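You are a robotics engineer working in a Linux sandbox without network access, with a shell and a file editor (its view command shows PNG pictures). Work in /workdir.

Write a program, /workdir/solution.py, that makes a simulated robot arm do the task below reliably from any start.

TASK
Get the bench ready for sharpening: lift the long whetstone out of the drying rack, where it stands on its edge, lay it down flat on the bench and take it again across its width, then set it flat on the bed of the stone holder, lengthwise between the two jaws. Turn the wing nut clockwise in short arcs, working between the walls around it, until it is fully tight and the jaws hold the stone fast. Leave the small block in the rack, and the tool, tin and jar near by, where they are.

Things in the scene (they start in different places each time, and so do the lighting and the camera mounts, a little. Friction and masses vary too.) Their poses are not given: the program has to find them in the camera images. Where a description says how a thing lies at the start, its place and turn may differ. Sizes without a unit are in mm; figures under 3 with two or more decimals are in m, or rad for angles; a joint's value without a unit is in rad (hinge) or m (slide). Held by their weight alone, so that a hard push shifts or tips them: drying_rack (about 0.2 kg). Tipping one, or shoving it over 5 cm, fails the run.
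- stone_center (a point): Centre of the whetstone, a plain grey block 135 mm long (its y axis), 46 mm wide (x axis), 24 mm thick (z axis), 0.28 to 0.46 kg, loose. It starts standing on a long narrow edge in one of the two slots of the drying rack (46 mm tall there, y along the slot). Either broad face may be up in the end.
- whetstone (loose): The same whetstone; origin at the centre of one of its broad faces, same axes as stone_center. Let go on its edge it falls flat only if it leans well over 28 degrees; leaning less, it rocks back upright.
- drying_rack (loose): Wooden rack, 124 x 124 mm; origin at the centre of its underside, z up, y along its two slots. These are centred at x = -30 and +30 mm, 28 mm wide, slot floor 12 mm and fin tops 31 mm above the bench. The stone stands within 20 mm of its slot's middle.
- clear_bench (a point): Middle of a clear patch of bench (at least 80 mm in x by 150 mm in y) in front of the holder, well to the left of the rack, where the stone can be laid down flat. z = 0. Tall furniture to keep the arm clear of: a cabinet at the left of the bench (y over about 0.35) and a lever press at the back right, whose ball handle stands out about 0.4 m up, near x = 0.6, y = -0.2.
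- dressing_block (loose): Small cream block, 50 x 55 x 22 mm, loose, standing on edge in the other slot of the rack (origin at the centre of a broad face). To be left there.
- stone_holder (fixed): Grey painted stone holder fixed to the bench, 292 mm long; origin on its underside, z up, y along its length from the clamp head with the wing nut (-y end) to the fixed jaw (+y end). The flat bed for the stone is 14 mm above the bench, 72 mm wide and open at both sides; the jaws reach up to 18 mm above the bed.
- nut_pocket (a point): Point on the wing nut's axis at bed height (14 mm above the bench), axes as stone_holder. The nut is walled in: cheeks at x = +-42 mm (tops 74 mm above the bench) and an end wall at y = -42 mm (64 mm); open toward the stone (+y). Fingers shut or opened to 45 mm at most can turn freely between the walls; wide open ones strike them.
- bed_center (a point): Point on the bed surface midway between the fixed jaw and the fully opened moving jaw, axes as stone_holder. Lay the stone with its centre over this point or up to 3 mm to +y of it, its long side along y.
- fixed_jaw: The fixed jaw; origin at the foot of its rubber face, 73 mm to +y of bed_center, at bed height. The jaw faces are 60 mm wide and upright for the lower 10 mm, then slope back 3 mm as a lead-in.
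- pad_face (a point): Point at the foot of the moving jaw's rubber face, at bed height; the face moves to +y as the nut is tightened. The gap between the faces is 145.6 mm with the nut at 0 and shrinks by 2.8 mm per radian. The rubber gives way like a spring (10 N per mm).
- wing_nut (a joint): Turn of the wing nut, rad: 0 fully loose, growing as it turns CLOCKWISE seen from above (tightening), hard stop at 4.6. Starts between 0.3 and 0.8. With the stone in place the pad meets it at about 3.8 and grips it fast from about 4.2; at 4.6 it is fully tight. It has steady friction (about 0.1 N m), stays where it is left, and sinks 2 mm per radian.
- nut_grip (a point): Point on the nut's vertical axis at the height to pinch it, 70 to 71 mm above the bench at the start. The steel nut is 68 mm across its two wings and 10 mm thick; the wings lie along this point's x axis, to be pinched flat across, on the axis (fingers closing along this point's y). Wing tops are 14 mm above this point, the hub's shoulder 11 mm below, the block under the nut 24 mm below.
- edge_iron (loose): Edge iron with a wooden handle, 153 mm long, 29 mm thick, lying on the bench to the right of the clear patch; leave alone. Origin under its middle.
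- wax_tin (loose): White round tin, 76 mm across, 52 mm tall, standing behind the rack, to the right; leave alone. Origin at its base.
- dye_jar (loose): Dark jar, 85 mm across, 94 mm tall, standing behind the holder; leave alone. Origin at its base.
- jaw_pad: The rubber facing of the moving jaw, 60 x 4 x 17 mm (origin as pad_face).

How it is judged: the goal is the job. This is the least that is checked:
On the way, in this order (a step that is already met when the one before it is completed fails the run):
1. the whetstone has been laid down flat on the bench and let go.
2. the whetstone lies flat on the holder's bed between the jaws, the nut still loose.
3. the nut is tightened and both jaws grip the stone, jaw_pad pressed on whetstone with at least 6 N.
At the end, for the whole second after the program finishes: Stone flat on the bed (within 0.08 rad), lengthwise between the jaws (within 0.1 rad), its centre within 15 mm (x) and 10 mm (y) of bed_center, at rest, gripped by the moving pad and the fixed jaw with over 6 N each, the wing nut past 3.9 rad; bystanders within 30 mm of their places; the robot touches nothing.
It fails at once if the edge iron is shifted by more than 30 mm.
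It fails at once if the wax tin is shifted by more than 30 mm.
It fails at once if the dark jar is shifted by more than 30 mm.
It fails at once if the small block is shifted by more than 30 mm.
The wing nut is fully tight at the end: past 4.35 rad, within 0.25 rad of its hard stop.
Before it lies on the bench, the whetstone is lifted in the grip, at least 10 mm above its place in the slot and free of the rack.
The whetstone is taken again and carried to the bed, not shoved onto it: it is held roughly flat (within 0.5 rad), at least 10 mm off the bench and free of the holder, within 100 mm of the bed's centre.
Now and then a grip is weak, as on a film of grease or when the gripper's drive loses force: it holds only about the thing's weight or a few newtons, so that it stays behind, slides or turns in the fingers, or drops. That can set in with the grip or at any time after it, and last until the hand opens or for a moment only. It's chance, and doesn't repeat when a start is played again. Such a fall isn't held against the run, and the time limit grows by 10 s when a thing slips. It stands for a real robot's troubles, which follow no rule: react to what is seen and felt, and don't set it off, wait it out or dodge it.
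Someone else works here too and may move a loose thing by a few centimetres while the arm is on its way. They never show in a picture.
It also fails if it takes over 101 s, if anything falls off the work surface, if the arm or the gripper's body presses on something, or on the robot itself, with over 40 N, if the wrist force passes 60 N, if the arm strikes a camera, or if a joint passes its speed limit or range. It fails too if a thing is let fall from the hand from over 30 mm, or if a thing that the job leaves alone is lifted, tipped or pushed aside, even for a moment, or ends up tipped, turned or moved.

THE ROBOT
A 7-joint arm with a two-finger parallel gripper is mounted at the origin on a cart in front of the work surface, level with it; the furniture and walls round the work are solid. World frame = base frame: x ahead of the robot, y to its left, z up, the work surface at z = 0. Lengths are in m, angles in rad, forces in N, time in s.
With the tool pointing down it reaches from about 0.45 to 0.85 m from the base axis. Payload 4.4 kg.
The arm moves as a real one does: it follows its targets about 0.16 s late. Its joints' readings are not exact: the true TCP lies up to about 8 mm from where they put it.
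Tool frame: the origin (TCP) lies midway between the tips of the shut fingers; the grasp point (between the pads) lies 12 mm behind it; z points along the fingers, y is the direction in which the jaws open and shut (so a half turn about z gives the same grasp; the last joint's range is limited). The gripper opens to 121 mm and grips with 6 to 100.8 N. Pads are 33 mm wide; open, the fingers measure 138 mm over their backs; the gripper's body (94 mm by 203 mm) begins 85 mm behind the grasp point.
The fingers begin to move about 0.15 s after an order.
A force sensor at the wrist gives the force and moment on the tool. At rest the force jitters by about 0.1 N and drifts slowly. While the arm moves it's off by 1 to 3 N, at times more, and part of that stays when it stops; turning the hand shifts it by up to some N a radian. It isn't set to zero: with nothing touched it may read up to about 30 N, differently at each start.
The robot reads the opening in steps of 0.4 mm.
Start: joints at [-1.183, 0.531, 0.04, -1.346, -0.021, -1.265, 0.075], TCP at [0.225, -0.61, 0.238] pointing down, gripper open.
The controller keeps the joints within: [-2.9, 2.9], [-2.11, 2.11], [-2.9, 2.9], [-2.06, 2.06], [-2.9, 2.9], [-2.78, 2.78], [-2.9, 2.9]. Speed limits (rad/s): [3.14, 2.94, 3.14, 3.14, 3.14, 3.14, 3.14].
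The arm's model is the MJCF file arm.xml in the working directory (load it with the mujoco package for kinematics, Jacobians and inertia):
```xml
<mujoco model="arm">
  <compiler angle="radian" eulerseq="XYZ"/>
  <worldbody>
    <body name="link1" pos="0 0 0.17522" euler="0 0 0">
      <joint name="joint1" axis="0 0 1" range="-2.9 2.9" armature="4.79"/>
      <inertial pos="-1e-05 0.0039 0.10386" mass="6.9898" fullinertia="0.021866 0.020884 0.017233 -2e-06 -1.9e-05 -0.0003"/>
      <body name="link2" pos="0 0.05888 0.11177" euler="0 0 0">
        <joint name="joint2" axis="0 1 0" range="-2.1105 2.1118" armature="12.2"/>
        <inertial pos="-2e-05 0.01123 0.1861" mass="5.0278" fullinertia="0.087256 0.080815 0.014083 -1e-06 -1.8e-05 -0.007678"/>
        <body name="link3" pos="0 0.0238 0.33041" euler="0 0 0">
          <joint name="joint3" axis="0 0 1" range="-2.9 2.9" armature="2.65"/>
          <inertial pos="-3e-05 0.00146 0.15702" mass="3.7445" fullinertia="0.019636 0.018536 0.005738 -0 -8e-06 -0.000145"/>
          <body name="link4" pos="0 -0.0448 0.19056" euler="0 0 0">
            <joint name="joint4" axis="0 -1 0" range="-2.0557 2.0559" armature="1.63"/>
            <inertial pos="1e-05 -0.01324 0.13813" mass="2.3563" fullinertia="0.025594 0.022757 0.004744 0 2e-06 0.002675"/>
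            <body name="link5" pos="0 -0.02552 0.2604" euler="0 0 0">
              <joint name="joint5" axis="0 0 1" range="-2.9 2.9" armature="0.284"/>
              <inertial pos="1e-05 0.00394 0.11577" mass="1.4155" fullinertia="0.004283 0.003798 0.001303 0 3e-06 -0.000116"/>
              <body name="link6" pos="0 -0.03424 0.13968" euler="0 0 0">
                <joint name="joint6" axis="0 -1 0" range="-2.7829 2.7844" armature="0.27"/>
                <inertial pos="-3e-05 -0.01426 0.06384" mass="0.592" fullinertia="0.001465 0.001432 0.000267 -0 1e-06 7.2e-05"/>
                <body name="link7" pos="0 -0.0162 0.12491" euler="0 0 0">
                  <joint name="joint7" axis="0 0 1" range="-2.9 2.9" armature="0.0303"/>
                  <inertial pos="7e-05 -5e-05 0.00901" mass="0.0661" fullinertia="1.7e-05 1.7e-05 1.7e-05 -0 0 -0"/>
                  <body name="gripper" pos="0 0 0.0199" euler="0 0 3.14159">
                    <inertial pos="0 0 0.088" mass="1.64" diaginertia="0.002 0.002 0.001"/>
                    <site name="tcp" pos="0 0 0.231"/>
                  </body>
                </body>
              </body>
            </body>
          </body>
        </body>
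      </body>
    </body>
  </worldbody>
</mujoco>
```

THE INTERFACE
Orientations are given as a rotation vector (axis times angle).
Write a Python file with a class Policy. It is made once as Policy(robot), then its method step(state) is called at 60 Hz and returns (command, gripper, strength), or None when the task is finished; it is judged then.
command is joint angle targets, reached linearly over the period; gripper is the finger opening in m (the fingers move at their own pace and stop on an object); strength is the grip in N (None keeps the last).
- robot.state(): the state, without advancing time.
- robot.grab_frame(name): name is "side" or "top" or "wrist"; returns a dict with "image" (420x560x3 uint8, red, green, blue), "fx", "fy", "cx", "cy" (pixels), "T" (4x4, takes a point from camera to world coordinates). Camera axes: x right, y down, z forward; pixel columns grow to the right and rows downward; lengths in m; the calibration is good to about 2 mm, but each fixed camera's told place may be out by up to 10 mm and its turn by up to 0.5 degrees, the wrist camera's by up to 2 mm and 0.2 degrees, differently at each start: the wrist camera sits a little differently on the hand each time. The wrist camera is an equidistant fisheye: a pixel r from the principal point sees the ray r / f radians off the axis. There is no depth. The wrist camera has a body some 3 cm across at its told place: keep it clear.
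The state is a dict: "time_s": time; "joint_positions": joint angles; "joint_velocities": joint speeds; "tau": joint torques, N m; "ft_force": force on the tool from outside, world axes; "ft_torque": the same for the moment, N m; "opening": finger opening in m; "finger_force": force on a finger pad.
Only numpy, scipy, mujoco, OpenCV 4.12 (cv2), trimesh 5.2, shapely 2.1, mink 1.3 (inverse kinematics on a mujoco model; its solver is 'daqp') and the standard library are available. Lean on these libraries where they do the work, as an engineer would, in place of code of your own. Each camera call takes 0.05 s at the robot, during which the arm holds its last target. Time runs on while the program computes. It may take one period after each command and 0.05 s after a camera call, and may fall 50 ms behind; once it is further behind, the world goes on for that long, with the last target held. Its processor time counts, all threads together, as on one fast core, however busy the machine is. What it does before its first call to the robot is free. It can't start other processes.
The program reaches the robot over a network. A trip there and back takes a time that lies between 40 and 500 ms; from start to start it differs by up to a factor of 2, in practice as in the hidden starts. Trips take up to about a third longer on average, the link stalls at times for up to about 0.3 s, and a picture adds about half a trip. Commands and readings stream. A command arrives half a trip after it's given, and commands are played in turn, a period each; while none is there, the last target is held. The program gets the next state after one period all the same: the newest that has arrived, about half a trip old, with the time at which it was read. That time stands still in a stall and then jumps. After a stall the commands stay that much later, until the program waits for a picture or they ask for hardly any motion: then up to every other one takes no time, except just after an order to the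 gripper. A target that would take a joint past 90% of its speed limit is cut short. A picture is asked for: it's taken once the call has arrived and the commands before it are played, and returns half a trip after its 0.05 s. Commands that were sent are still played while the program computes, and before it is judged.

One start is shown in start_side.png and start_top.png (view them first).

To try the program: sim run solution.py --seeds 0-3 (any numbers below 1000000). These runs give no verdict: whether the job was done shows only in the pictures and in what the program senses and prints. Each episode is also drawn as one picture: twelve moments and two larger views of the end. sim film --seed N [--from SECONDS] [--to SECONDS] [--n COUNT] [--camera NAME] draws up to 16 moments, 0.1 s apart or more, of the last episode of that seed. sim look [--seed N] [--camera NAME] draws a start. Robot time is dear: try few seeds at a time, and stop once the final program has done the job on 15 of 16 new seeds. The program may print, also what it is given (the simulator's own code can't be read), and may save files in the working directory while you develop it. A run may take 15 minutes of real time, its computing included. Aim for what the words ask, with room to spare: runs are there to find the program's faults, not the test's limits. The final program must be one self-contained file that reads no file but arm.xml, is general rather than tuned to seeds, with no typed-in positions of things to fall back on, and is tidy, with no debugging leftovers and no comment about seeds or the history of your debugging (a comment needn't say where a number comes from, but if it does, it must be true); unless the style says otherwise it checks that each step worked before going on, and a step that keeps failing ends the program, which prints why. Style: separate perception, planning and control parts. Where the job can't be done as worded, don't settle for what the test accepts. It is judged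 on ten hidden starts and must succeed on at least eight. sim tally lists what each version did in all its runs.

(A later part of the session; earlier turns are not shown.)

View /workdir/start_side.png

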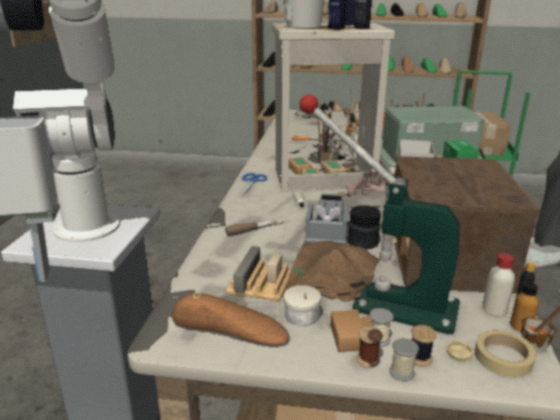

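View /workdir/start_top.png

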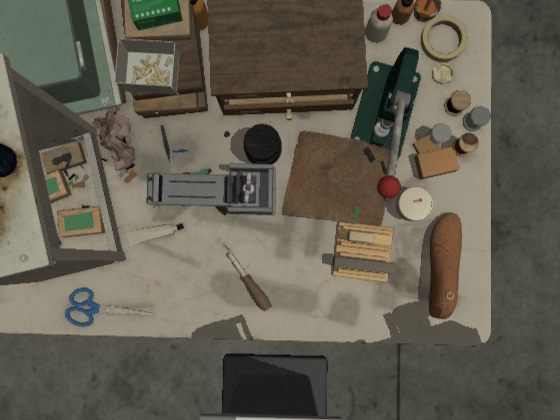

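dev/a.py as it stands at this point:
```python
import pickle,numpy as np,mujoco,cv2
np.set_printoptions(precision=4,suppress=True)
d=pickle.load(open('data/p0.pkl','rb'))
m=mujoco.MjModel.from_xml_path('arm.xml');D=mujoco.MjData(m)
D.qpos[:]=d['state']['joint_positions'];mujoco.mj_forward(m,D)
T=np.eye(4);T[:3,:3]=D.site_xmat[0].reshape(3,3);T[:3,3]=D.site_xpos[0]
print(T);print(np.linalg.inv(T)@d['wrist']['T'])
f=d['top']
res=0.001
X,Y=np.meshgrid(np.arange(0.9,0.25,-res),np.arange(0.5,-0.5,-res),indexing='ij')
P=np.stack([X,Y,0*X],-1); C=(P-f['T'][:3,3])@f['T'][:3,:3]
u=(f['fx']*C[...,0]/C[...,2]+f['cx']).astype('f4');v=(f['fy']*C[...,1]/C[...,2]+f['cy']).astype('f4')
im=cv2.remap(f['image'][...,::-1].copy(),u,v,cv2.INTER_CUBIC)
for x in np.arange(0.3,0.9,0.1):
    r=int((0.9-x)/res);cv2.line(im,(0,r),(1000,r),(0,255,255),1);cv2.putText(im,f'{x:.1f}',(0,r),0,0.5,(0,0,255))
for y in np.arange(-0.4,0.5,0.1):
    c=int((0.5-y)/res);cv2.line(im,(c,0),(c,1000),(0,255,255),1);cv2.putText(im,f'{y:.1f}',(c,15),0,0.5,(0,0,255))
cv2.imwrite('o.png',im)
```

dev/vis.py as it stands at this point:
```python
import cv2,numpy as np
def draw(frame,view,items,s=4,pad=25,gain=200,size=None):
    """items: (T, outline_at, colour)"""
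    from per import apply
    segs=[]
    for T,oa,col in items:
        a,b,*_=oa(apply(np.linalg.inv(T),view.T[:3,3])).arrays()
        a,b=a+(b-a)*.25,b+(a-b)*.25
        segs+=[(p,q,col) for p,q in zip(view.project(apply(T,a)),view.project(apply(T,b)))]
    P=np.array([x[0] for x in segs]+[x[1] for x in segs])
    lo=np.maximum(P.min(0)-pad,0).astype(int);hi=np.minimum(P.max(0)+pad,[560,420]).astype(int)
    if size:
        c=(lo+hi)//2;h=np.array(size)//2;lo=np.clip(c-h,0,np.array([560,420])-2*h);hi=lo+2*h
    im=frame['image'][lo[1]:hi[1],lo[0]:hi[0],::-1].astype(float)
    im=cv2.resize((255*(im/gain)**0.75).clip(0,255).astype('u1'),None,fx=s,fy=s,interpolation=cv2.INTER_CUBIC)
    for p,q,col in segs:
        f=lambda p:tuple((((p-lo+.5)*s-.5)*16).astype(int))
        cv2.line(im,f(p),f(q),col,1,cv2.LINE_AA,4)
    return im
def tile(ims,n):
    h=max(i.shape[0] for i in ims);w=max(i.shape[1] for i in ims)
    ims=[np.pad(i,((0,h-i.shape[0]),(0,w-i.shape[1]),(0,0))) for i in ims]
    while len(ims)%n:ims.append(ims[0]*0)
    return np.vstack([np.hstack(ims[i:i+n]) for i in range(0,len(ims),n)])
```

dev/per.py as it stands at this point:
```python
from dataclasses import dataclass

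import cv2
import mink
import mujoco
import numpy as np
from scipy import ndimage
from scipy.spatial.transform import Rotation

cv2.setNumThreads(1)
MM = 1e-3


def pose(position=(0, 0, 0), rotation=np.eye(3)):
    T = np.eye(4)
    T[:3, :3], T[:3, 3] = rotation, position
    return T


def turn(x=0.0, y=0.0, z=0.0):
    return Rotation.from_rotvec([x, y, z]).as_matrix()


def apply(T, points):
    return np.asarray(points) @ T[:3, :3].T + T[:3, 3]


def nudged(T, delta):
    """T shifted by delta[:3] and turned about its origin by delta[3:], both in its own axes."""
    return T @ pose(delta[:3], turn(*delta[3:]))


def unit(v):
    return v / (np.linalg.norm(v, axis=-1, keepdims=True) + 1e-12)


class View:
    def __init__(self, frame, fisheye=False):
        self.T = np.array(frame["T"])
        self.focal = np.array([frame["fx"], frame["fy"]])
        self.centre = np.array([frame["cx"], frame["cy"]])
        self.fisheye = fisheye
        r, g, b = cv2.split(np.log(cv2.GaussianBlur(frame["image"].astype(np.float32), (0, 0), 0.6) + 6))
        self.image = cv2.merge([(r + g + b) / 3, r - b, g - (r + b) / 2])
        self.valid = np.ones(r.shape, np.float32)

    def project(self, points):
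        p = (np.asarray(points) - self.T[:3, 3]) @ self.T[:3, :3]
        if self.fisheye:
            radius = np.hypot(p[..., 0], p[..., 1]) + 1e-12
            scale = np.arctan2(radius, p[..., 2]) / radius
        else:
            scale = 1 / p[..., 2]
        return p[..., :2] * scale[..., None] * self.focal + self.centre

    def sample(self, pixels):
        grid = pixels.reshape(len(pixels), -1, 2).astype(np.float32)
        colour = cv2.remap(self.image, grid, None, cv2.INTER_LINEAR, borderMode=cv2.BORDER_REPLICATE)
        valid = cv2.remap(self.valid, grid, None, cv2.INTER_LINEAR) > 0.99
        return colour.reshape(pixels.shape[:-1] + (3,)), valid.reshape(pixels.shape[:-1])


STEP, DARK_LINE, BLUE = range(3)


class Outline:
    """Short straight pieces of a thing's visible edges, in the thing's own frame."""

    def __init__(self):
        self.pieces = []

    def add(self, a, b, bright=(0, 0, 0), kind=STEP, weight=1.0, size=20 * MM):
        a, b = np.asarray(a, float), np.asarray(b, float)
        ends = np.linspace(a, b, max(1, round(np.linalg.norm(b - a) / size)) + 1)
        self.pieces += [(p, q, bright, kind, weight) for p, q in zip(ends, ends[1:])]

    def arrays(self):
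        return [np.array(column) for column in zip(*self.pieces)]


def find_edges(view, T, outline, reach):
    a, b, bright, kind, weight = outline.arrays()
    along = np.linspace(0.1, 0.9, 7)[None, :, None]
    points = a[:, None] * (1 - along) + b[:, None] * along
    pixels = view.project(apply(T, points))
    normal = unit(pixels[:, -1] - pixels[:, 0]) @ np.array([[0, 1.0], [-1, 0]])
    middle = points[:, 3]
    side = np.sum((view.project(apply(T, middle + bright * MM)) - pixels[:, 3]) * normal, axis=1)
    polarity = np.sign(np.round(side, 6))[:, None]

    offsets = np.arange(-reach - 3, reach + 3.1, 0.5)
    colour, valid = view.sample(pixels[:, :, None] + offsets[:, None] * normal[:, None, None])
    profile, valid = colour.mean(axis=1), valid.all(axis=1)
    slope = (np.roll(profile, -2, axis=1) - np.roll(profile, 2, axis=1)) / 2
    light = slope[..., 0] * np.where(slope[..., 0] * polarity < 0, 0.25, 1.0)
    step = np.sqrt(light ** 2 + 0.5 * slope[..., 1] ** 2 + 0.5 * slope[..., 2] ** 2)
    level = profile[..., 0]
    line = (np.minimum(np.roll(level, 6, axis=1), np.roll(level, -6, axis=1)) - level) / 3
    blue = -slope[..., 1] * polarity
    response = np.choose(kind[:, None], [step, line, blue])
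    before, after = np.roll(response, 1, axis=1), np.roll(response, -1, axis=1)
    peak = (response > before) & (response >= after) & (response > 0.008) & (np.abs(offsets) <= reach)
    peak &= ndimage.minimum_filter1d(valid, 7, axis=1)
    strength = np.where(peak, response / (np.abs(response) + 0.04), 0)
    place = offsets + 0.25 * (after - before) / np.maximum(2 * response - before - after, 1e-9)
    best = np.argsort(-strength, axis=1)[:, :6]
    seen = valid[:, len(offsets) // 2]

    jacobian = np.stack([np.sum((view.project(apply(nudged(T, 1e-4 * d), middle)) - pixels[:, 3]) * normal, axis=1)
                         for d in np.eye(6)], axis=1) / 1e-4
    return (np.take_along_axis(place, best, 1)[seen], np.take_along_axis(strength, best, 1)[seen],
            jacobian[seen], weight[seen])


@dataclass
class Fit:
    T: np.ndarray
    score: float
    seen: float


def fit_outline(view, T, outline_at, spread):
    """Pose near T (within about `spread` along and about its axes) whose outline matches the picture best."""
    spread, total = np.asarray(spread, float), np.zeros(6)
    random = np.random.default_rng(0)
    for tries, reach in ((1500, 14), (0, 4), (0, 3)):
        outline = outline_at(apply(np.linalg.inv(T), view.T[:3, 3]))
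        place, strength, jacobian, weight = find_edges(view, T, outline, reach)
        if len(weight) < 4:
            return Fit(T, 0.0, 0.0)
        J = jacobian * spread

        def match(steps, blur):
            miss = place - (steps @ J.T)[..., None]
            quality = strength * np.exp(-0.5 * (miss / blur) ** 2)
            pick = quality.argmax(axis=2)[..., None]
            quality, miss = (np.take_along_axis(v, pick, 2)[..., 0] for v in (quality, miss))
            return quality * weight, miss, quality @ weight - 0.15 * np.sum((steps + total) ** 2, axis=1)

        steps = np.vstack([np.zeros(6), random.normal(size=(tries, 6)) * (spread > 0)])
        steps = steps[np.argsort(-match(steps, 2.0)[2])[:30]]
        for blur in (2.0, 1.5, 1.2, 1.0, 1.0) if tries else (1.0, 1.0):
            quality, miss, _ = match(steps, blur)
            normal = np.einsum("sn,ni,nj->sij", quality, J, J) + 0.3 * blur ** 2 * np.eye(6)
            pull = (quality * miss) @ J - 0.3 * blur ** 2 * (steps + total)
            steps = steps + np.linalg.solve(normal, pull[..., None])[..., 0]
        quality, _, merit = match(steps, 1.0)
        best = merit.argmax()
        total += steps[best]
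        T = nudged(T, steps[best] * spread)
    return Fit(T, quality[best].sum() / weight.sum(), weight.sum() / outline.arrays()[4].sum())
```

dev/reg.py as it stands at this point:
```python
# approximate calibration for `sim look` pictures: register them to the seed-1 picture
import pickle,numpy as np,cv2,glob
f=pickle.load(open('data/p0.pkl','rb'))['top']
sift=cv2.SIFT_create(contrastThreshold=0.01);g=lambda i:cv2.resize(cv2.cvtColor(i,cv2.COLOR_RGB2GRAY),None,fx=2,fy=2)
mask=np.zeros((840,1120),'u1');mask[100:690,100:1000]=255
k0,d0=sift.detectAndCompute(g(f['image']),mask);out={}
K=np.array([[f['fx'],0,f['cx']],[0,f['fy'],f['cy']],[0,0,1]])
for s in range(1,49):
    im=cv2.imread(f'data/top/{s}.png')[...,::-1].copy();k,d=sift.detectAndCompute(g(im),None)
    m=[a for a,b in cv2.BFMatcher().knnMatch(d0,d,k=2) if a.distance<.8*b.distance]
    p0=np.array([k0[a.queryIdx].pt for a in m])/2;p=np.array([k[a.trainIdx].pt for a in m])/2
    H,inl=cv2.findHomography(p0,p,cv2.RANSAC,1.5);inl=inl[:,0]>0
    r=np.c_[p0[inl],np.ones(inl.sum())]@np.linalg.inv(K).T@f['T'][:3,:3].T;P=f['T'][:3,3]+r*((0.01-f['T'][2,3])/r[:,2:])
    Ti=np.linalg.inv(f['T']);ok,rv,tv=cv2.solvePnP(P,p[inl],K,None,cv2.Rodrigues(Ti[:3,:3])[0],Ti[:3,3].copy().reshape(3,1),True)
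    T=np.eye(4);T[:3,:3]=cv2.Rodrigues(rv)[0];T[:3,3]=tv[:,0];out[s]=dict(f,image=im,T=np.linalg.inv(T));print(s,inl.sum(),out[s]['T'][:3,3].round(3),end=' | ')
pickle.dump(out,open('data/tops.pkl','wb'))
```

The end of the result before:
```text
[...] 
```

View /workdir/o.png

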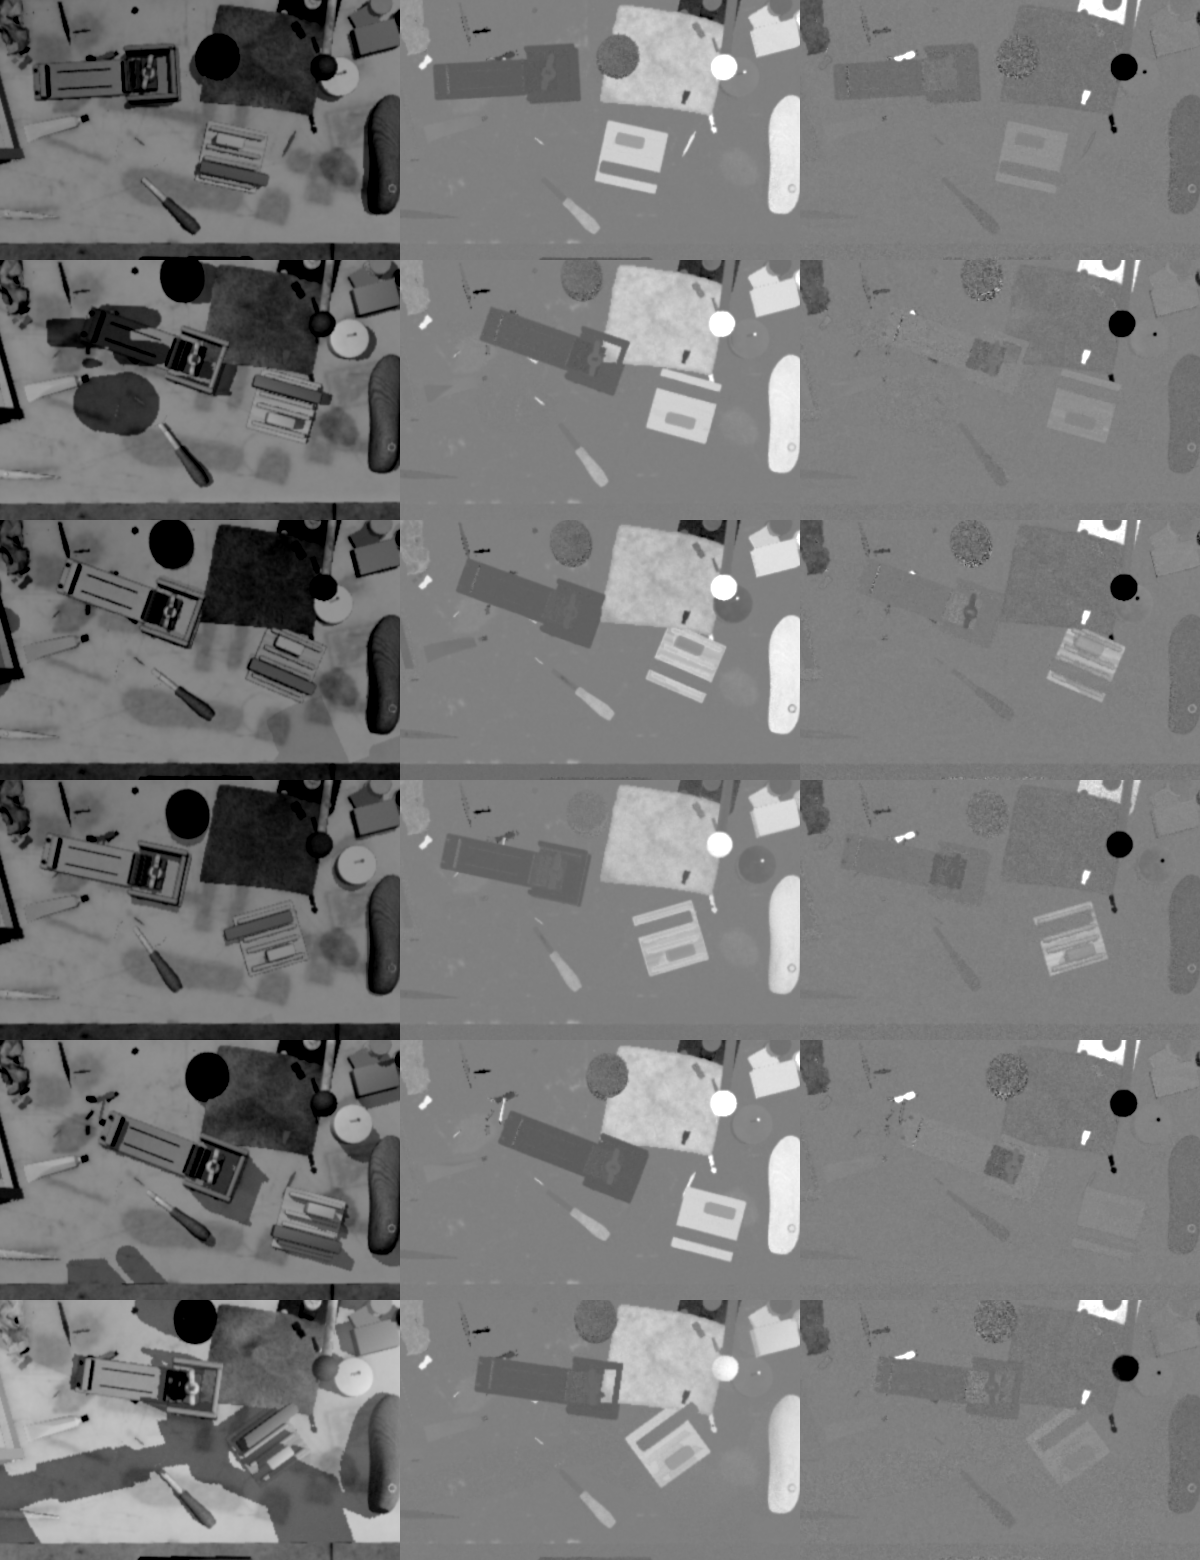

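```bash
cd /workdir; cat > solution.py <<'E'
"""Take the whetstone from its rack, lay it flat, set it in the stone holder and clamp it.

Perception  finds things roughly in the top view and fits their outlines in wrist pictures.
Planning    chooses grasps, the place and lean for laying the stone down, and joint paths.
Control     plays those paths, feels for contact, checks every step and repeats what went wrong.

Poses are 4x4 matrices. World poses are in the frame the joint readings give, which is some
millimetres off the true one, so each thing is measured again from close by before it is touched.
"""
from dataclasses import dataclass
from itertools import product

import cv2
import mink
import mujoco
import numpy as np
from scipy import ndimage
from scipy.spatial.transform import Rotation, Slerp

cv2.setNumThreads(1)

MM = 1e-3
RATE = 60

# Whetstone: x across, y along, z up as it rests.
FLAT = np.array([46, 135, 24]) * MM
ON_EDGE = np.array([24, 135, 46]) * MM
STONE_ROUNDING = 2.0 * MM
SLOT_FLOOR = 12 * MM

# Holder: the origin is bed_center.
BED_HEIGHT = 14 * MM
NUT_Y = -124.8 * MM
HOLDER_BOXES = np.array([[[-36, -85, -14], [36, 105, 0]],         # bed
                         [[-30, 73, 0], [30, 90, 18]],            # fixed jaw
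                         [[-54, -182, -14], [54, -70, 70]]]) * MM  # clamp head
NUT_START = 0.55
NUT_STOP = 4.6
NUT_SQUARE = 0.5          # turn of the nut at which its wings lie along the holder's x
WING_THICKNESS = 10 * MM

# Hand: the origin is the TCP.
WIDE_OPEN = 121 * MM
HAND_BOX = np.array([[-47, -102, -231], [47, 102, -97]]) * MM

CABINET_Y = 0.35


class Trouble(Exception):
    """A step went wrong in a way that another try may mend."""


class GiveUp(Exception):
    """The job cannot go on."""


# ---------------------------------------------------------------------------------------------
# Geometry
# ---------------------------------------------------------------------------------------------

def turn(x=0.0, y=0.0, z=0.0):
    return Rotation.from_rotvec([x, y, z]).as_matrix()


def pose(position=(0, 0, 0), rotation=np.eye(3)):
    T = np.eye(4)
    T[:3, :3], T[:3, 3] = rotation, position
    return T


def apply(T, points):
    return np.asarray(points) @ T[:3, :3].T + T[:3, 3]


def relative(base, T):
    return np.linalg.solve(base, T)


def nudged(T, delta):
    """T shifted by delta[:3] and turned by delta[3:], both in its own axes."""
    return T @ pose(delta[:3], turn(*delta[3:]))


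def raised(T, height):
    return pose((0, 0, height)) @ T


def at_height(T, z):
    return raised(T, z - T[2, 3])


def yaw_of(T):
    return np.arctan2(T[1, 0], T[0, 0])


def tilt_of(T):
    return np.arccos(min(1.0, abs(T[2, 2])))


def levelled(T):
    return pose(T[:3, 3], turn(z=np.arctan2(-T[0, 1], T[1, 1])))


def half_turn_near(angle, reference):
    """The angle that equals `angle` up to half turns and lies nearest to `reference`."""
    return angle + np.pi * np.round((reference - angle) / np.pi)


def unit(v):
    return v / (np.linalg.norm(v, axis=-1, keepdims=True) + 1e-12)


def nut_grip(angle):
    """Pose of the nut's grip point on the holder, x along the wings."""
    return pose((0, NUT_Y, (57.6 - 2 * angle) * MM), turn(z=NUT_SQUARE - angle))


@dataclass
class Stone:
    T: np.ndarray
    size: np.ndarray

    @property
    def on_edge(self):
        return self.size[2] > self.size[0]

    def corners(self):
        return apply(self.T, np.array(list(product((-0.5, 0.5), repeat=3))) * self.size)

    def bottom(self):
        return self.corners()[:, 2].min()


# ---------------------------------------------------------------------------------------------
# Perception
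# ---------------------------------------------------------------------------------------------

class View:
    """A calibrated picture. Its channels are log brightness and two log colour ratios.

    Shadows hardly change the ratios; the first of them, red over blue, is called warmth below.
    """

    def __init__(self, frame, fisheye=False):
        self.T = np.array(frame["T"])
        self.focal = np.array([frame["fx"], frame["fy"]])
        self.centre = np.array([frame["cx"], frame["cy"]])
        self.fisheye = fisheye
        r, g, b = cv2.split(np.log(cv2.GaussianBlur(frame["image"].astype(np.float32), (0, 0), 0.6) + 6))
        self.image = cv2.merge([(r + g + b) / 3, r - b, g - (r + b) / 2])
        self.valid = np.ones(r.shape, np.float32)

    def project(self, points):
        p = (np.asarray(points) - self.T[:3, 3]) @ self.T[:3, :3]
        if self.fisheye:
            radius = np.hypot(p[..., 0], p[..., 1]) + 1e-12
            scale = np.arctan2(radius, p[..., 2]) / radius
        else:
            scale = 1 / p[..., 2]
        return p[..., :2] * scale[..., None] * self.focal + self.centre

    def sample(self, pixels):
        """Channel values at the pixels, and whether each pixel shows the scene."""
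        grid = pixels.reshape(len(pixels), -1, 2).astype(np.float32)
        colour = cv2.remap(self.image, grid, None, cv2.INTER_LINEAR, borderMode=cv2.BORDER_REPLICATE)
        valid = cv2.remap(self.valid, grid, None, cv2.INTER_LINEAR) > 0.99
        return colour.reshape(pixels.shape[:-1] + (3,)), valid.reshape(pixels.shape[:-1])

    def hide_hand(self, tool, opening):
        """Mark the pixels that the gripper's body and fingers cover."""
        rows, columns = self.valid.shape
        rim = self.project(apply(tool, [(0.024, y, -0.1) for y in np.linspace(-0.2, 0.2, 21)]))
        cv2.fillPoly(self.valid, [np.vstack([rim, (columns, rows), (0, rows)]).astype(np.int32)], 0)
        for side in (-1, 1):
            finger = [(x, side * (opening / 2 + y), z) for x in (-0.018, 0.018)
                      for y, z in ((-0.001, 0), (0.011, 0), (-0.001, -0.1), (0.028, -0.1))]
            cv2.fillConvexPoly(self.valid, cv2.convexHull(self.project(apply(tool, finger)).astype(np.int32)), 0)


class PlanView:
    """A square of a picture, laid out on a level plane, for rough searches."""

    CELL = 2 * MM

    def __init__(self, view, centre, half_size, z):
        self.centre, self.half = np.asarray(centre[:2]), round(half_size / self.CELL)
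        axis = np.arange(-self.half, self.half + 1) * self.CELL
        x, y = np.meshgrid(axis + centre[0], axis + centre[1], indexing="ij")
        self.radius = np.hypot(x - centre[0], y - centre[1])
        self.image, self.valid = view.sample(view.project(np.dstack([x, y, np.full_like(x, z)])))

    def cell(self, points):
        index = np.round((points[..., :2] - self.centre) / self.CELL).astype(int) + self.half
        return tuple(np.moveaxis(index.clip(0, 2 * self.half), -1, 0))

    @classmethod
    def mean(cls, image, x, y, width, length):
        """For each cell, the mean over a rectangle that lies at (x, y) from it; all in mm."""
        cells = lambda size: round(size * MM / cls.CELL)
        box = (cells(length / 2) * 2 + 1, cells(width / 2) * 2 + 1)
        return np.roll(cv2.blur(image, box), (-cells(x), -cells(y)), (0, 1))

    def search(self, layers, score, yaws, radius):
        """The best place within `radius` for each yaw, as (score, x, y, yaw), best first."""
        found = []
        for yaw in yaws:
            warp = cv2.getRotationMatrix2D((self.half, self.half), np.degrees(yaw), 1.0)
            turned = cv2.warpAffine(layers, warp, layers.shape[:2], flags=cv2.INTER_LINEAR | cv2.WARP_INVERSE_MAP)
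            scores = np.where(self.radius < radius, score(*cv2.split(turned)), -np.inf)
            index = np.unravel_index(scores.argmax(), scores.shape)
            offset = turn(z=yaw)[:2, :2] @ (np.array(index) - self.half) * self.CELL
            found.append((scores[index], *(self.centre + offset), yaw))
        return sorted(found, reverse=True)


class Outline:
    """Short straight pieces of a thing's visible edges, in the thing's own frame."""

    STEP, DARK_LINE, BLUE = range(3)

    def __init__(self):
        self.pieces = []

    def add(self, a, b, toward=(0, 0, 0), kind=STEP, weight=1.0, size=20 * MM):
        """Add the edge from a to b; `toward` points to its brighter (or blue) side, if that is known."""
        ends = np.linspace(a, b, max(1, round(np.linalg.norm(np.subtract(b, a)) / size)) + 1)
        self.pieces += [(p, q, toward, kind, weight) for p, q in zip(ends, ends[1:])]

    def add_rod(self, a, b, radius, camera):
        side = radius * unit(np.cross(np.subtract(b, a), camera - a))
        for sign in (-1, 1):
            self.add(a + sign * side, b + sign * side)

    def arrays(self):
        return [np.array(column) for column in zip(*self.pieces)]


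def pad_outline(opening):
    """The blue finger pads, in the tool frame."""
    outline, tip, top = Outline(), -2.5 * MM, -56.3 * MM
    for side in (-1, 1):
        face, back = side * (opening / 2 - 0.6 * MM), side * (opening / 2 + 2.8 * MM)
        for a, b, toward in (((-0.012, face, tip), (0.012, face, tip), (0, side, 0)),
                             ((-0.015, face, tip - 0.002), (-0.015, face, tip - 0.016), (1, 0, 0)),
                             ((0.015, back, tip - 0.004), (0.015, back, tip - 0.044), (-1, 0, 0)),
                             ((0.012, back, top), (0.002, back, top), (0, -side, 0))):
            outline.add(a, b, toward, Outline.BLUE, size=8 * MM)
    return outline


def stone_outline(size, camera):
    outline, axes, core = Outline(), np.eye(3), size / 2 - STONE_ROUNDING
    for k, si, sj in product(range(3), (-1, 1), (-1, 1)):
        i, j = (n for n in range(3) if n != k)
        first, second = si * axes[i], sj * axes[j]
        middle = (first + second) * core
        sight = unit((camera - middle) * (1 - axes[k]))
        facing = [sight @ first > 0.06, sight @ second > 0.06]
        if k == 2 or not any(facing):
            continue
        if all(facing):
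            out, toward, weight = unit(first + second), second - first, 0.5
        else:
            out = np.cross(sight, axes[k])
            out = toward = out * np.sign(out @ (second if facing[0] else first))
            weight = 1.0 if sj > 0 else 0.5
        half_length = axes[k] * (core[k] - 1 * MM)
        middle = middle + STONE_ROUNDING * out
        outline.add(middle - half_length, middle + half_length, toward, weight=weight, size=(8 if k == 0 else 16) * MM)
    return outline


def holder_outline(camera, bed_empty=True):
    outline = Outline()
    for side in (-1, 1):
        outline.add_rod(np.array([side * 0.047, -0.168, 0.055]), np.array([side * 0.047, -0.092, 0.055]), 0.0048, camera)
        if bed_empty:
            x = side * 0.017
            outline.add((x, -0.044, 0), (x, 0.054, 0), kind=Outline.DARK_LINE)
            outline.add((x - 0.0006, -0.0476, 0), (x + 0.0006, -0.0476, 0), (0, -1, 0))
            outline.add((x - 0.0006, 0.057, 0), (x + 0.0006, 0.057, 0), (0, 1, 0))
    outline.add_rod(np.array([-0.03, -0.172, 0.045]), np.array([0.03, -0.172, 0.045]), 0.0048, camera)
    outline.add((-0.027, 0.0772, 0.0155), (0.027, 0.0772, 0.0155), (0, 1, 0))
    if bed_empty:
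        outline.add((-0.027, 0.073, 0), (0.027, 0.073, 0), (0, -1, 0))
    return outline


def nut_outline(_camera):
    """The sides and tips of the wings and the rim of the hub, in the frame of the grip point."""
    outline = Outline()
    for end, side in product((-1, 1), repeat=2):
        outline.add((end * 0.018, side * 0.0048, 0.011), (end * 0.031, side * 0.0048, 0.011), (0, -side, 0), size=6 * MM)
        for angle in (0.9, 1.35):
            out = np.array([end * np.cos(angle), side * np.sin(angle), 0])
            middle, along = 0.0122 * out - (0, 0, 0.015), 0.002 * np.cross(out, (0, 0, 1))
            outline.add(middle - along, middle + along, -out, weight=0.5)
    return outline


def find_edges(view, T, outline, reach):
    """Look across each piece of the outline, `reach` pixels either way, for edges of its kind.

    Returns for each visible piece the offsets and strengths of its best edges, how its own
    offset changes with the pose, and its weight.
    """
    a, b, toward, kind, weight = outline.arrays()
    along = np.linspace(0.1, 0.9, 7)[:, None]
    points = a[:, None] * (1 - along) + b[:, None] * along
    pixels, middle = view.project(apply(T, points)), points[:, 3]
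    normal = unit(pixels[:, -1] - pixels[:, 0]) @ np.array([[0, 1.0], [-1, 0]])
    across = lambda moved: np.sum((view.project(moved) - pixels[:, 3]) * normal, axis=1)
    polarity = np.sign(across(apply(T, middle + toward * MM)).round(6))[:, None]
    jacobian = np.column_stack([across(apply(nudged(T, 1e-4 * d), middle)) / 1e-4 for d in np.eye(6)])

    offsets = np.arange(-reach - 3, reach + 3.1, 0.5)
    colour, valid = view.sample(pixels[:, :, None] + offsets[:, None] * normal[:, None, None])
    valid = ndimage.minimum_filter1d(valid.all(axis=1), 5, axis=1)
    light, warmth, _ = np.moveaxis(colour.mean(axis=1), -1, 0)
    ahead = lambda profile, n: np.roll(profile, -n, axis=1)
    light_slope, warmth_slope = ((ahead(p, 2) - ahead(p, -2)) / 2 for p in (light, warmth))
    step = np.hypot(light_slope * np.where(light_slope * polarity < 0, 0.25, 1.0), 1.5 * warmth_slope)
    line = (np.minimum(ahead(light, 6), ahead(light, -6)) - light) / 3
    response = np.choose(kind[:, None], [step, line, -warmth_slope * polarity])

    # Logarithms pull an edge toward its dark side, so it is located on linear brightness.
    linear = np.where(kind[:, None] == Outline.STEP, response * np.exp(light), response)
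    before, after = ahead(linear, -1), ahead(linear, 1)
    peak = (linear > before) & (linear >= after) & (response > 0.012) & (np.abs(offsets) <= reach) & valid
    place = offsets + peak * 0.25 * (after - before) / np.maximum(2 * linear - before - after, 1e-9)
    strength = peak * response / (np.abs(response) + 0.04)
    best, seen = np.argsort(-strength, axis=1)[:, :5], valid[:, len(offsets) // 2]
    return [x[seen] for x in (np.take_along_axis(place, best, 1), np.take_along_axis(strength, best, 1), jacobian, weight)]


@dataclass
class Fit:
    T: np.ndarray
    score: float    # mean edge strength along the visible outline, 0 to 1
    seen: float     # visible share of the outline


def fit_outline(view, T, outline_from, spread, tries=1000):
    """The pose near T whose outline matches the picture best.

    `outline_from(camera)` gives the outline seen from a point; `spread` says how far off T may be
    along (mm) and about (rad) its own axes. Random steps find the basin, reweighted least squares
    its bottom.
    """
    spread, total = np.multiply(spread, [MM] * 3 + [1] * 3), np.zeros(6)
    random = np.random.default_rng(0)
    for count, reach in ((tries, 14), (0, 4), (0, 3)):
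        outline = outline_from(relative(T, view.T)[:3, 3])
        place, strength, jacobian, weight = find_edges(view, T, outline, reach)
        if len(weight) < 4:
            return Fit(T, 0.0, 0.0)
        jacobian = jacobian * spread

        def match(steps, blur):
            miss = place - (steps @ jacobian.T)[..., None]
            quality = strength * np.exp(-0.5 * (miss / blur) ** 2)
            pick = quality.argmax(axis=2)[..., None]
            quality, miss = (np.take_along_axis(x, pick, 2)[..., 0] for x in (quality, miss))
            return quality * weight, miss, quality @ weight - 0.15 * np.sum((steps + total) ** 2, axis=1)

        steps = np.vstack([np.zeros(6), random.normal(size=(count, 6)) * (spread > 0)])
        steps = steps[np.argsort(-match(steps, 2.0)[2])[:25]]
        for blur in (2.0, 1.5, 1.2, 1.0) if count else (1.0, 1.0):
            quality, miss, _ = match(steps, blur)
            prior = 0.3 * blur ** 2
            stiffness = (quality[:, None] * jacobian.T) @ jacobian + prior * np.eye(6)
            pull = (quality * miss) @ jacobian - prior * (steps + total)
            steps = steps + np.linalg.solve(stiffness, pull[..., None])[..., 0]
        quality, _, merit = match(steps, 1.0)
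        best = merit.argmax()
        total += steps[best]
        T = nudged(T, steps[best] * spread)
    return Fit(T, quality[best].sum() / weight.sum(), weight.sum() / outline.arrays()[4].sum())


def wrist_camera_error(view, tool, opening):
    """How far the told place of the wrist camera is off, in tool axes, judged by the finger pads."""
    fit = fit_outline(view, tool, lambda _: pad_outline(opening), (2, 2, 2, 0, 0, 0))
    return relative(tool, fit.T)[:3, 3] if fit.score > 0.4 else np.zeros(3)


WORK_CENTRE, WORK_RADIUS = (0.55, 0.03), 0.29


def bench_plan(top, z):
    """Plan view of the work area, its colours taken relative to the bench's."""
    plan = PlanView(top, WORK_CENTRE, WORK_RADIUS + 0.12, z)
    plan.image -= np.median(plan.image[plan.radius < WORK_RADIUS], axis=0)
    return plan


def find_holder(top):
    """Rough pose of the holder: a long shape of cold grey with two dark grooves."""
    plan, mean = bench_plan(top, BED_HEIGHT), PlanView.mean
    light, warmth, _ = cv2.split(plan.image)

    def score(cold, light):
        groove = cv2.dilate((np.minimum(np.roll(light, 2, 0), np.roll(light, -2, 0)) - light).clip(0, 0.3), np.ones((3, 1)))
        grooves = np.minimum(*(mean(groove, x, 5, 0, 100) for x in (-17, 17)))
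        inside = mean(cold, 0, 10, 64, 180) + mean(cold, 0, -130, 96, 90)
        outside = sum(mean(cold, x, 20, 16, 160) for x in (-50, 50)) + mean(cold, 0, 116, 70, 16)
        return inside - 0.5 * outside + 5 * grooves

    layers = cv2.merge([(-warmth / 0.1).clip(0, 1), light])
    merit, x, y, yaw = plan.search(layers, score, np.arange(-0.8, 0.81, 0.05), WORK_RADIUS)[0]
    if merit < 1.2:
        return None
    return fit_outline(top, pose((x, y, BED_HEIGHT), turn(z=yaw)), holder_outline, (3, 4, 0, 0, 0, 0.02)).T


def find_racked_stone(top):
    """Rough pose of the stone in the rack: a grey bar with bright wood on both sides."""
    plan, mean = bench_plan(top, SLOT_FLOOR + ON_EDGE[2]), PlanView.mean
    light, warmth, green = cv2.split(plan.image)
    wood = ((warmth - 0.12) / 0.15).clip(0, 1) * ((green + 0.03) / 0.04).clip(0, 1)

    def score(wood, warm, light):
        sides = [mean(wood, x, 0, 8, 110) for x in (-22, 22)]
        darker = mean(light, 0, 0, 60, 170) - mean(light, 0, 0, 16, 128)
        return np.minimum(*sides) + 0.5 * np.maximum(*sides) - 2 * mean(warm, 0, 0, 16, 128) + darker.clip(-0.5, 0.5)

    layers = cv2.merge([wood, ((warmth - 0.03) / 0.12).clip(0, 1), light])
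    merit, x, y, yaw = plan.search(layers, score, np.arange(-1.2, 1.21, 0.08), WORK_RADIUS)[0]
    if merit < 0.5:
        return None
    return Stone(pose((x, y, SLOT_FLOOR + ON_EDGE[2] / 2), turn(z=yaw)), ON_EDGE)


def find_clutter(top):
    """Plan view with the distance to things that must not be touched, and a map of lesser litter."""
    plan = bench_plan(top, 10 * MM)
    light, warmth, _ = cv2.split(plan.image)
    blocked = np.zeros(light.shape, np.uint8)
    wooden = cv2.morphologyEx((warmth > 0.12).astype(np.uint8), cv2.MORPH_OPEN, np.ones((4, 4)))
    for contour in cv2.findContours(wooden, cv2.RETR_EXTERNAL, cv2.CHAIN_APPROX_SIMPLE)[0]:
        centre, sides, angle = cv2.minAreaRect(contour)
        cv2.fillPoly(blocked, [contour], 1)
        if 0.05 < max(sides) * plan.CELL < 0.12 and max(sides) > 2 * min(sides):
            # A tool's handle: the blade, which hardly stands out from the bench, lies in line with it.
            tool = np.where(np.array(sides) == max(sides), 0.23, 0.02) / plan.CELL
            cv2.fillPoly(blocked, [cv2.boxPoints((centre, tuple(tool), angle)).astype(np.int32)], 1)
    disc = cv2.getStructuringElement(cv2.MORPH_ELLIPSE, (17, 17))
    litter = ((cv2.morphologyEx(light, cv2.MORPH_TOPHAT, disc) > 0.14)
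              | (cv2.morphologyEx(light, cv2.MORPH_BLACKHAT, disc) > 0.35) | (np.abs(warmth) > 0.07))
    return plan, ndimage.distance_transform_edt(1 - blocked) * plan.CELL, litter


def stone_face_warmth(view, stone):
    """Mean and scatter of the warmth over the visible part of the stone's top face."""
    face = np.array(list(product(np.linspace(-0.35, 0.35, 5), np.linspace(-0.45, 0.45, 19), [0.5]))) * stone.size
    colour, valid = view.sample(view.project(apply(stone.T, face))[None])
    return (colour[valid][:, 1].mean(), colour[valid][:, 1].std()) if valid.any() else (np.inf, np.inf)


def fit_stone(view, guess, spread):
    fit = fit_outline(view, guess.T, lambda camera: stone_outline(guess.size, camera), spread)
    return Stone(fit.T, guess.size), fit


def search_stone(view, centre, radius, rests, yaws):
    """Rough stone poses within `radius` of `centre`; `rests` lists the (size, height of underside) to try."""
    guesses, mean = [], PlanView.mean
    for size, floor in rests:
        plan = PlanView(view, centre, radius + 0.08, floor + size[2])
        width, length = size[:2] / MM

        def score(light, warmth, valid):
            def edge(axis, side):
                rise, tint = ((np.roll(c, -side, axis) - np.roll(c, side, axis)) for c in (light, warmth))
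                contrast = (np.maximum(rise, -0.4 * rise) + 2 * np.abs(tint)) * (valid > 0.99)
                return contrast / (contrast + 0.15)
            sides = [mean(edge(0, s), s * width / 2, 0, 3, length - 8) for s in (-1, 1)]
            ends = [mean(edge(1, s), 0, s * length / 2, width - 6, 3) for s in (-1, 1)]
            rough = mean(edge(0, 1), 0, 0, width - 12, length - 12)
            return sum(sides) + np.minimum(*sides) + 0.5 * sum(ends) - 2 * rough

        layers = cv2.merge([*cv2.split(plan.image)[:2], cv2.erode(plan.valid.astype(np.float32), np.ones((5, 5)))])
        guesses += [Stone(pose((x, y, floor + size[2] / 2), turn(z=yaw)), size)
                    for _, x, y, yaw in plan.search(layers, score, yaws, radius)[:3]]
    return guesses


def measure_nut(view, holder, expected):
    """Turn of the nut (the one nearest `expected`, as half turns look alike) and the fit behind it."""
    grip = holder @ nut_grip(expected)
    angles = np.arange(-np.pi / 2, np.pi / 2, 0.08)
    wings = np.array([(end * r, side, 0.012) for side in (0, -0.008, 0.008) for end in (-1, 1) for r in (0.02, 0.024, 0.028)])
    light = view.sample(view.project([apply(grip @ pose(rotation=turn(z=a)), wings) for a in angles]))[0][..., 0]
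    top, left, right = np.moveaxis(light.reshape(len(angles), 3, -1), 1, 0)
    ridge = np.minimum(top - left, top - right).clip(-0.3, 0.3).mean(axis=1)
    peaks = np.flatnonzero(ridge == ndimage.maximum_filter1d(ridge, 5, mode="wrap"))
    fits = [fit_outline(view, grip @ pose(rotation=turn(z=angles[i])), nut_outline, (1, 1, 0, 0, 0, 0.08), 200)
            for i in peaks[np.argsort(-ridge[peaks])[:3]]]
    fit = max(fits, key=lambda f: f.score)
    return half_turn_near(NUT_SQUARE - yaw_of(relative(holder, fit.T)), expected), fit
E
cat > dev/h.py <<'E'
import pickle,sys,time;sys.path[:0]=['.','dev']
from solution import *;from vis import tile
np.set_printoptions(precision=3,suppress=True,linewidth=150)
t=pickle.load(open('data/tops.pkl','rb'));ims=[];R=[]
for s,f in t.items():
    v=View(f);t0=time.time();H=find_holder(v);t1=time.time();S=find_racked_stone(v);t2=time.time();plan,dist,lit=find_clutter(v);t3=time.time()
    if H is None or S is None:print(s,'FAIL',H is None,S is None);continue
    R.append([*H[:2,3],yaw_of(H),*S.T[:2,3],yaw_of(S.T),np.hypot(*S.T[:2,3]),np.hypot(*(S.T[:2,3]-[.623,-.177]))])
    im=f['image'][...,::-1].copy()
    for T,O in((H,holder_outline(relative(H,v.T)[:3,3])),(S.T,stone_outline(S.size,relative(S.T,v.T)[:3,3]))):
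        a,b,*_=O.arrays()
        for p,q in zip(v.project(apply(T,a)),v.project(apply(T,b))):cv2.line(im,tuple(p.round().astype(int)),tuple(q.round().astype(int)),(0,0,255))
    for m,c in((lit,(255,128,0)),(dist==0,(0,255,0))):
        ij=np.argwhere(m&(cv2.erode(m.astype('u1'),np.ones((3,3)))==0));P=np.c_[(ij-plan.half)*plan.CELL+plan.centre,np.full(len(ij),.01)];P=P[(P[:,0]<.55)&(P[:,1]>0.02)&(P[:,0]>.3)]
        u=v.project(P).round().astype(int);im[u[:,1],u[:,0]]=c
    im=im[130:330,110:430].copy();cv2.putText(im,str(s),(2,12),0,.5,(0,255,255));ims.append(im)
print(t1-t0,t2-t1,t3-t2);R=np.array(R);print(R.min(0),R.max(0),np.sort(R[:,-1])[:5],np.sort(R[:,-2])[:5],sep='\n')
cv2.imwrite('o.png',tile(ims,6))
E
python dev/h.py
```

View /workdir/o.png

```text
0.3124864101409912 0.2701866626739502 0.043660879135131836
[ 0.551  0.08  -0.391  0.381 -0.213 -0.56   0.422  0.073]
[ 0.67   0.245  0.071  0.601 -0.054  0.64   0.605  0.244]
[0.073 0.085 0.091 0.095 0.103]
[0.422 0.432 0.433 0.434 0.442]
```

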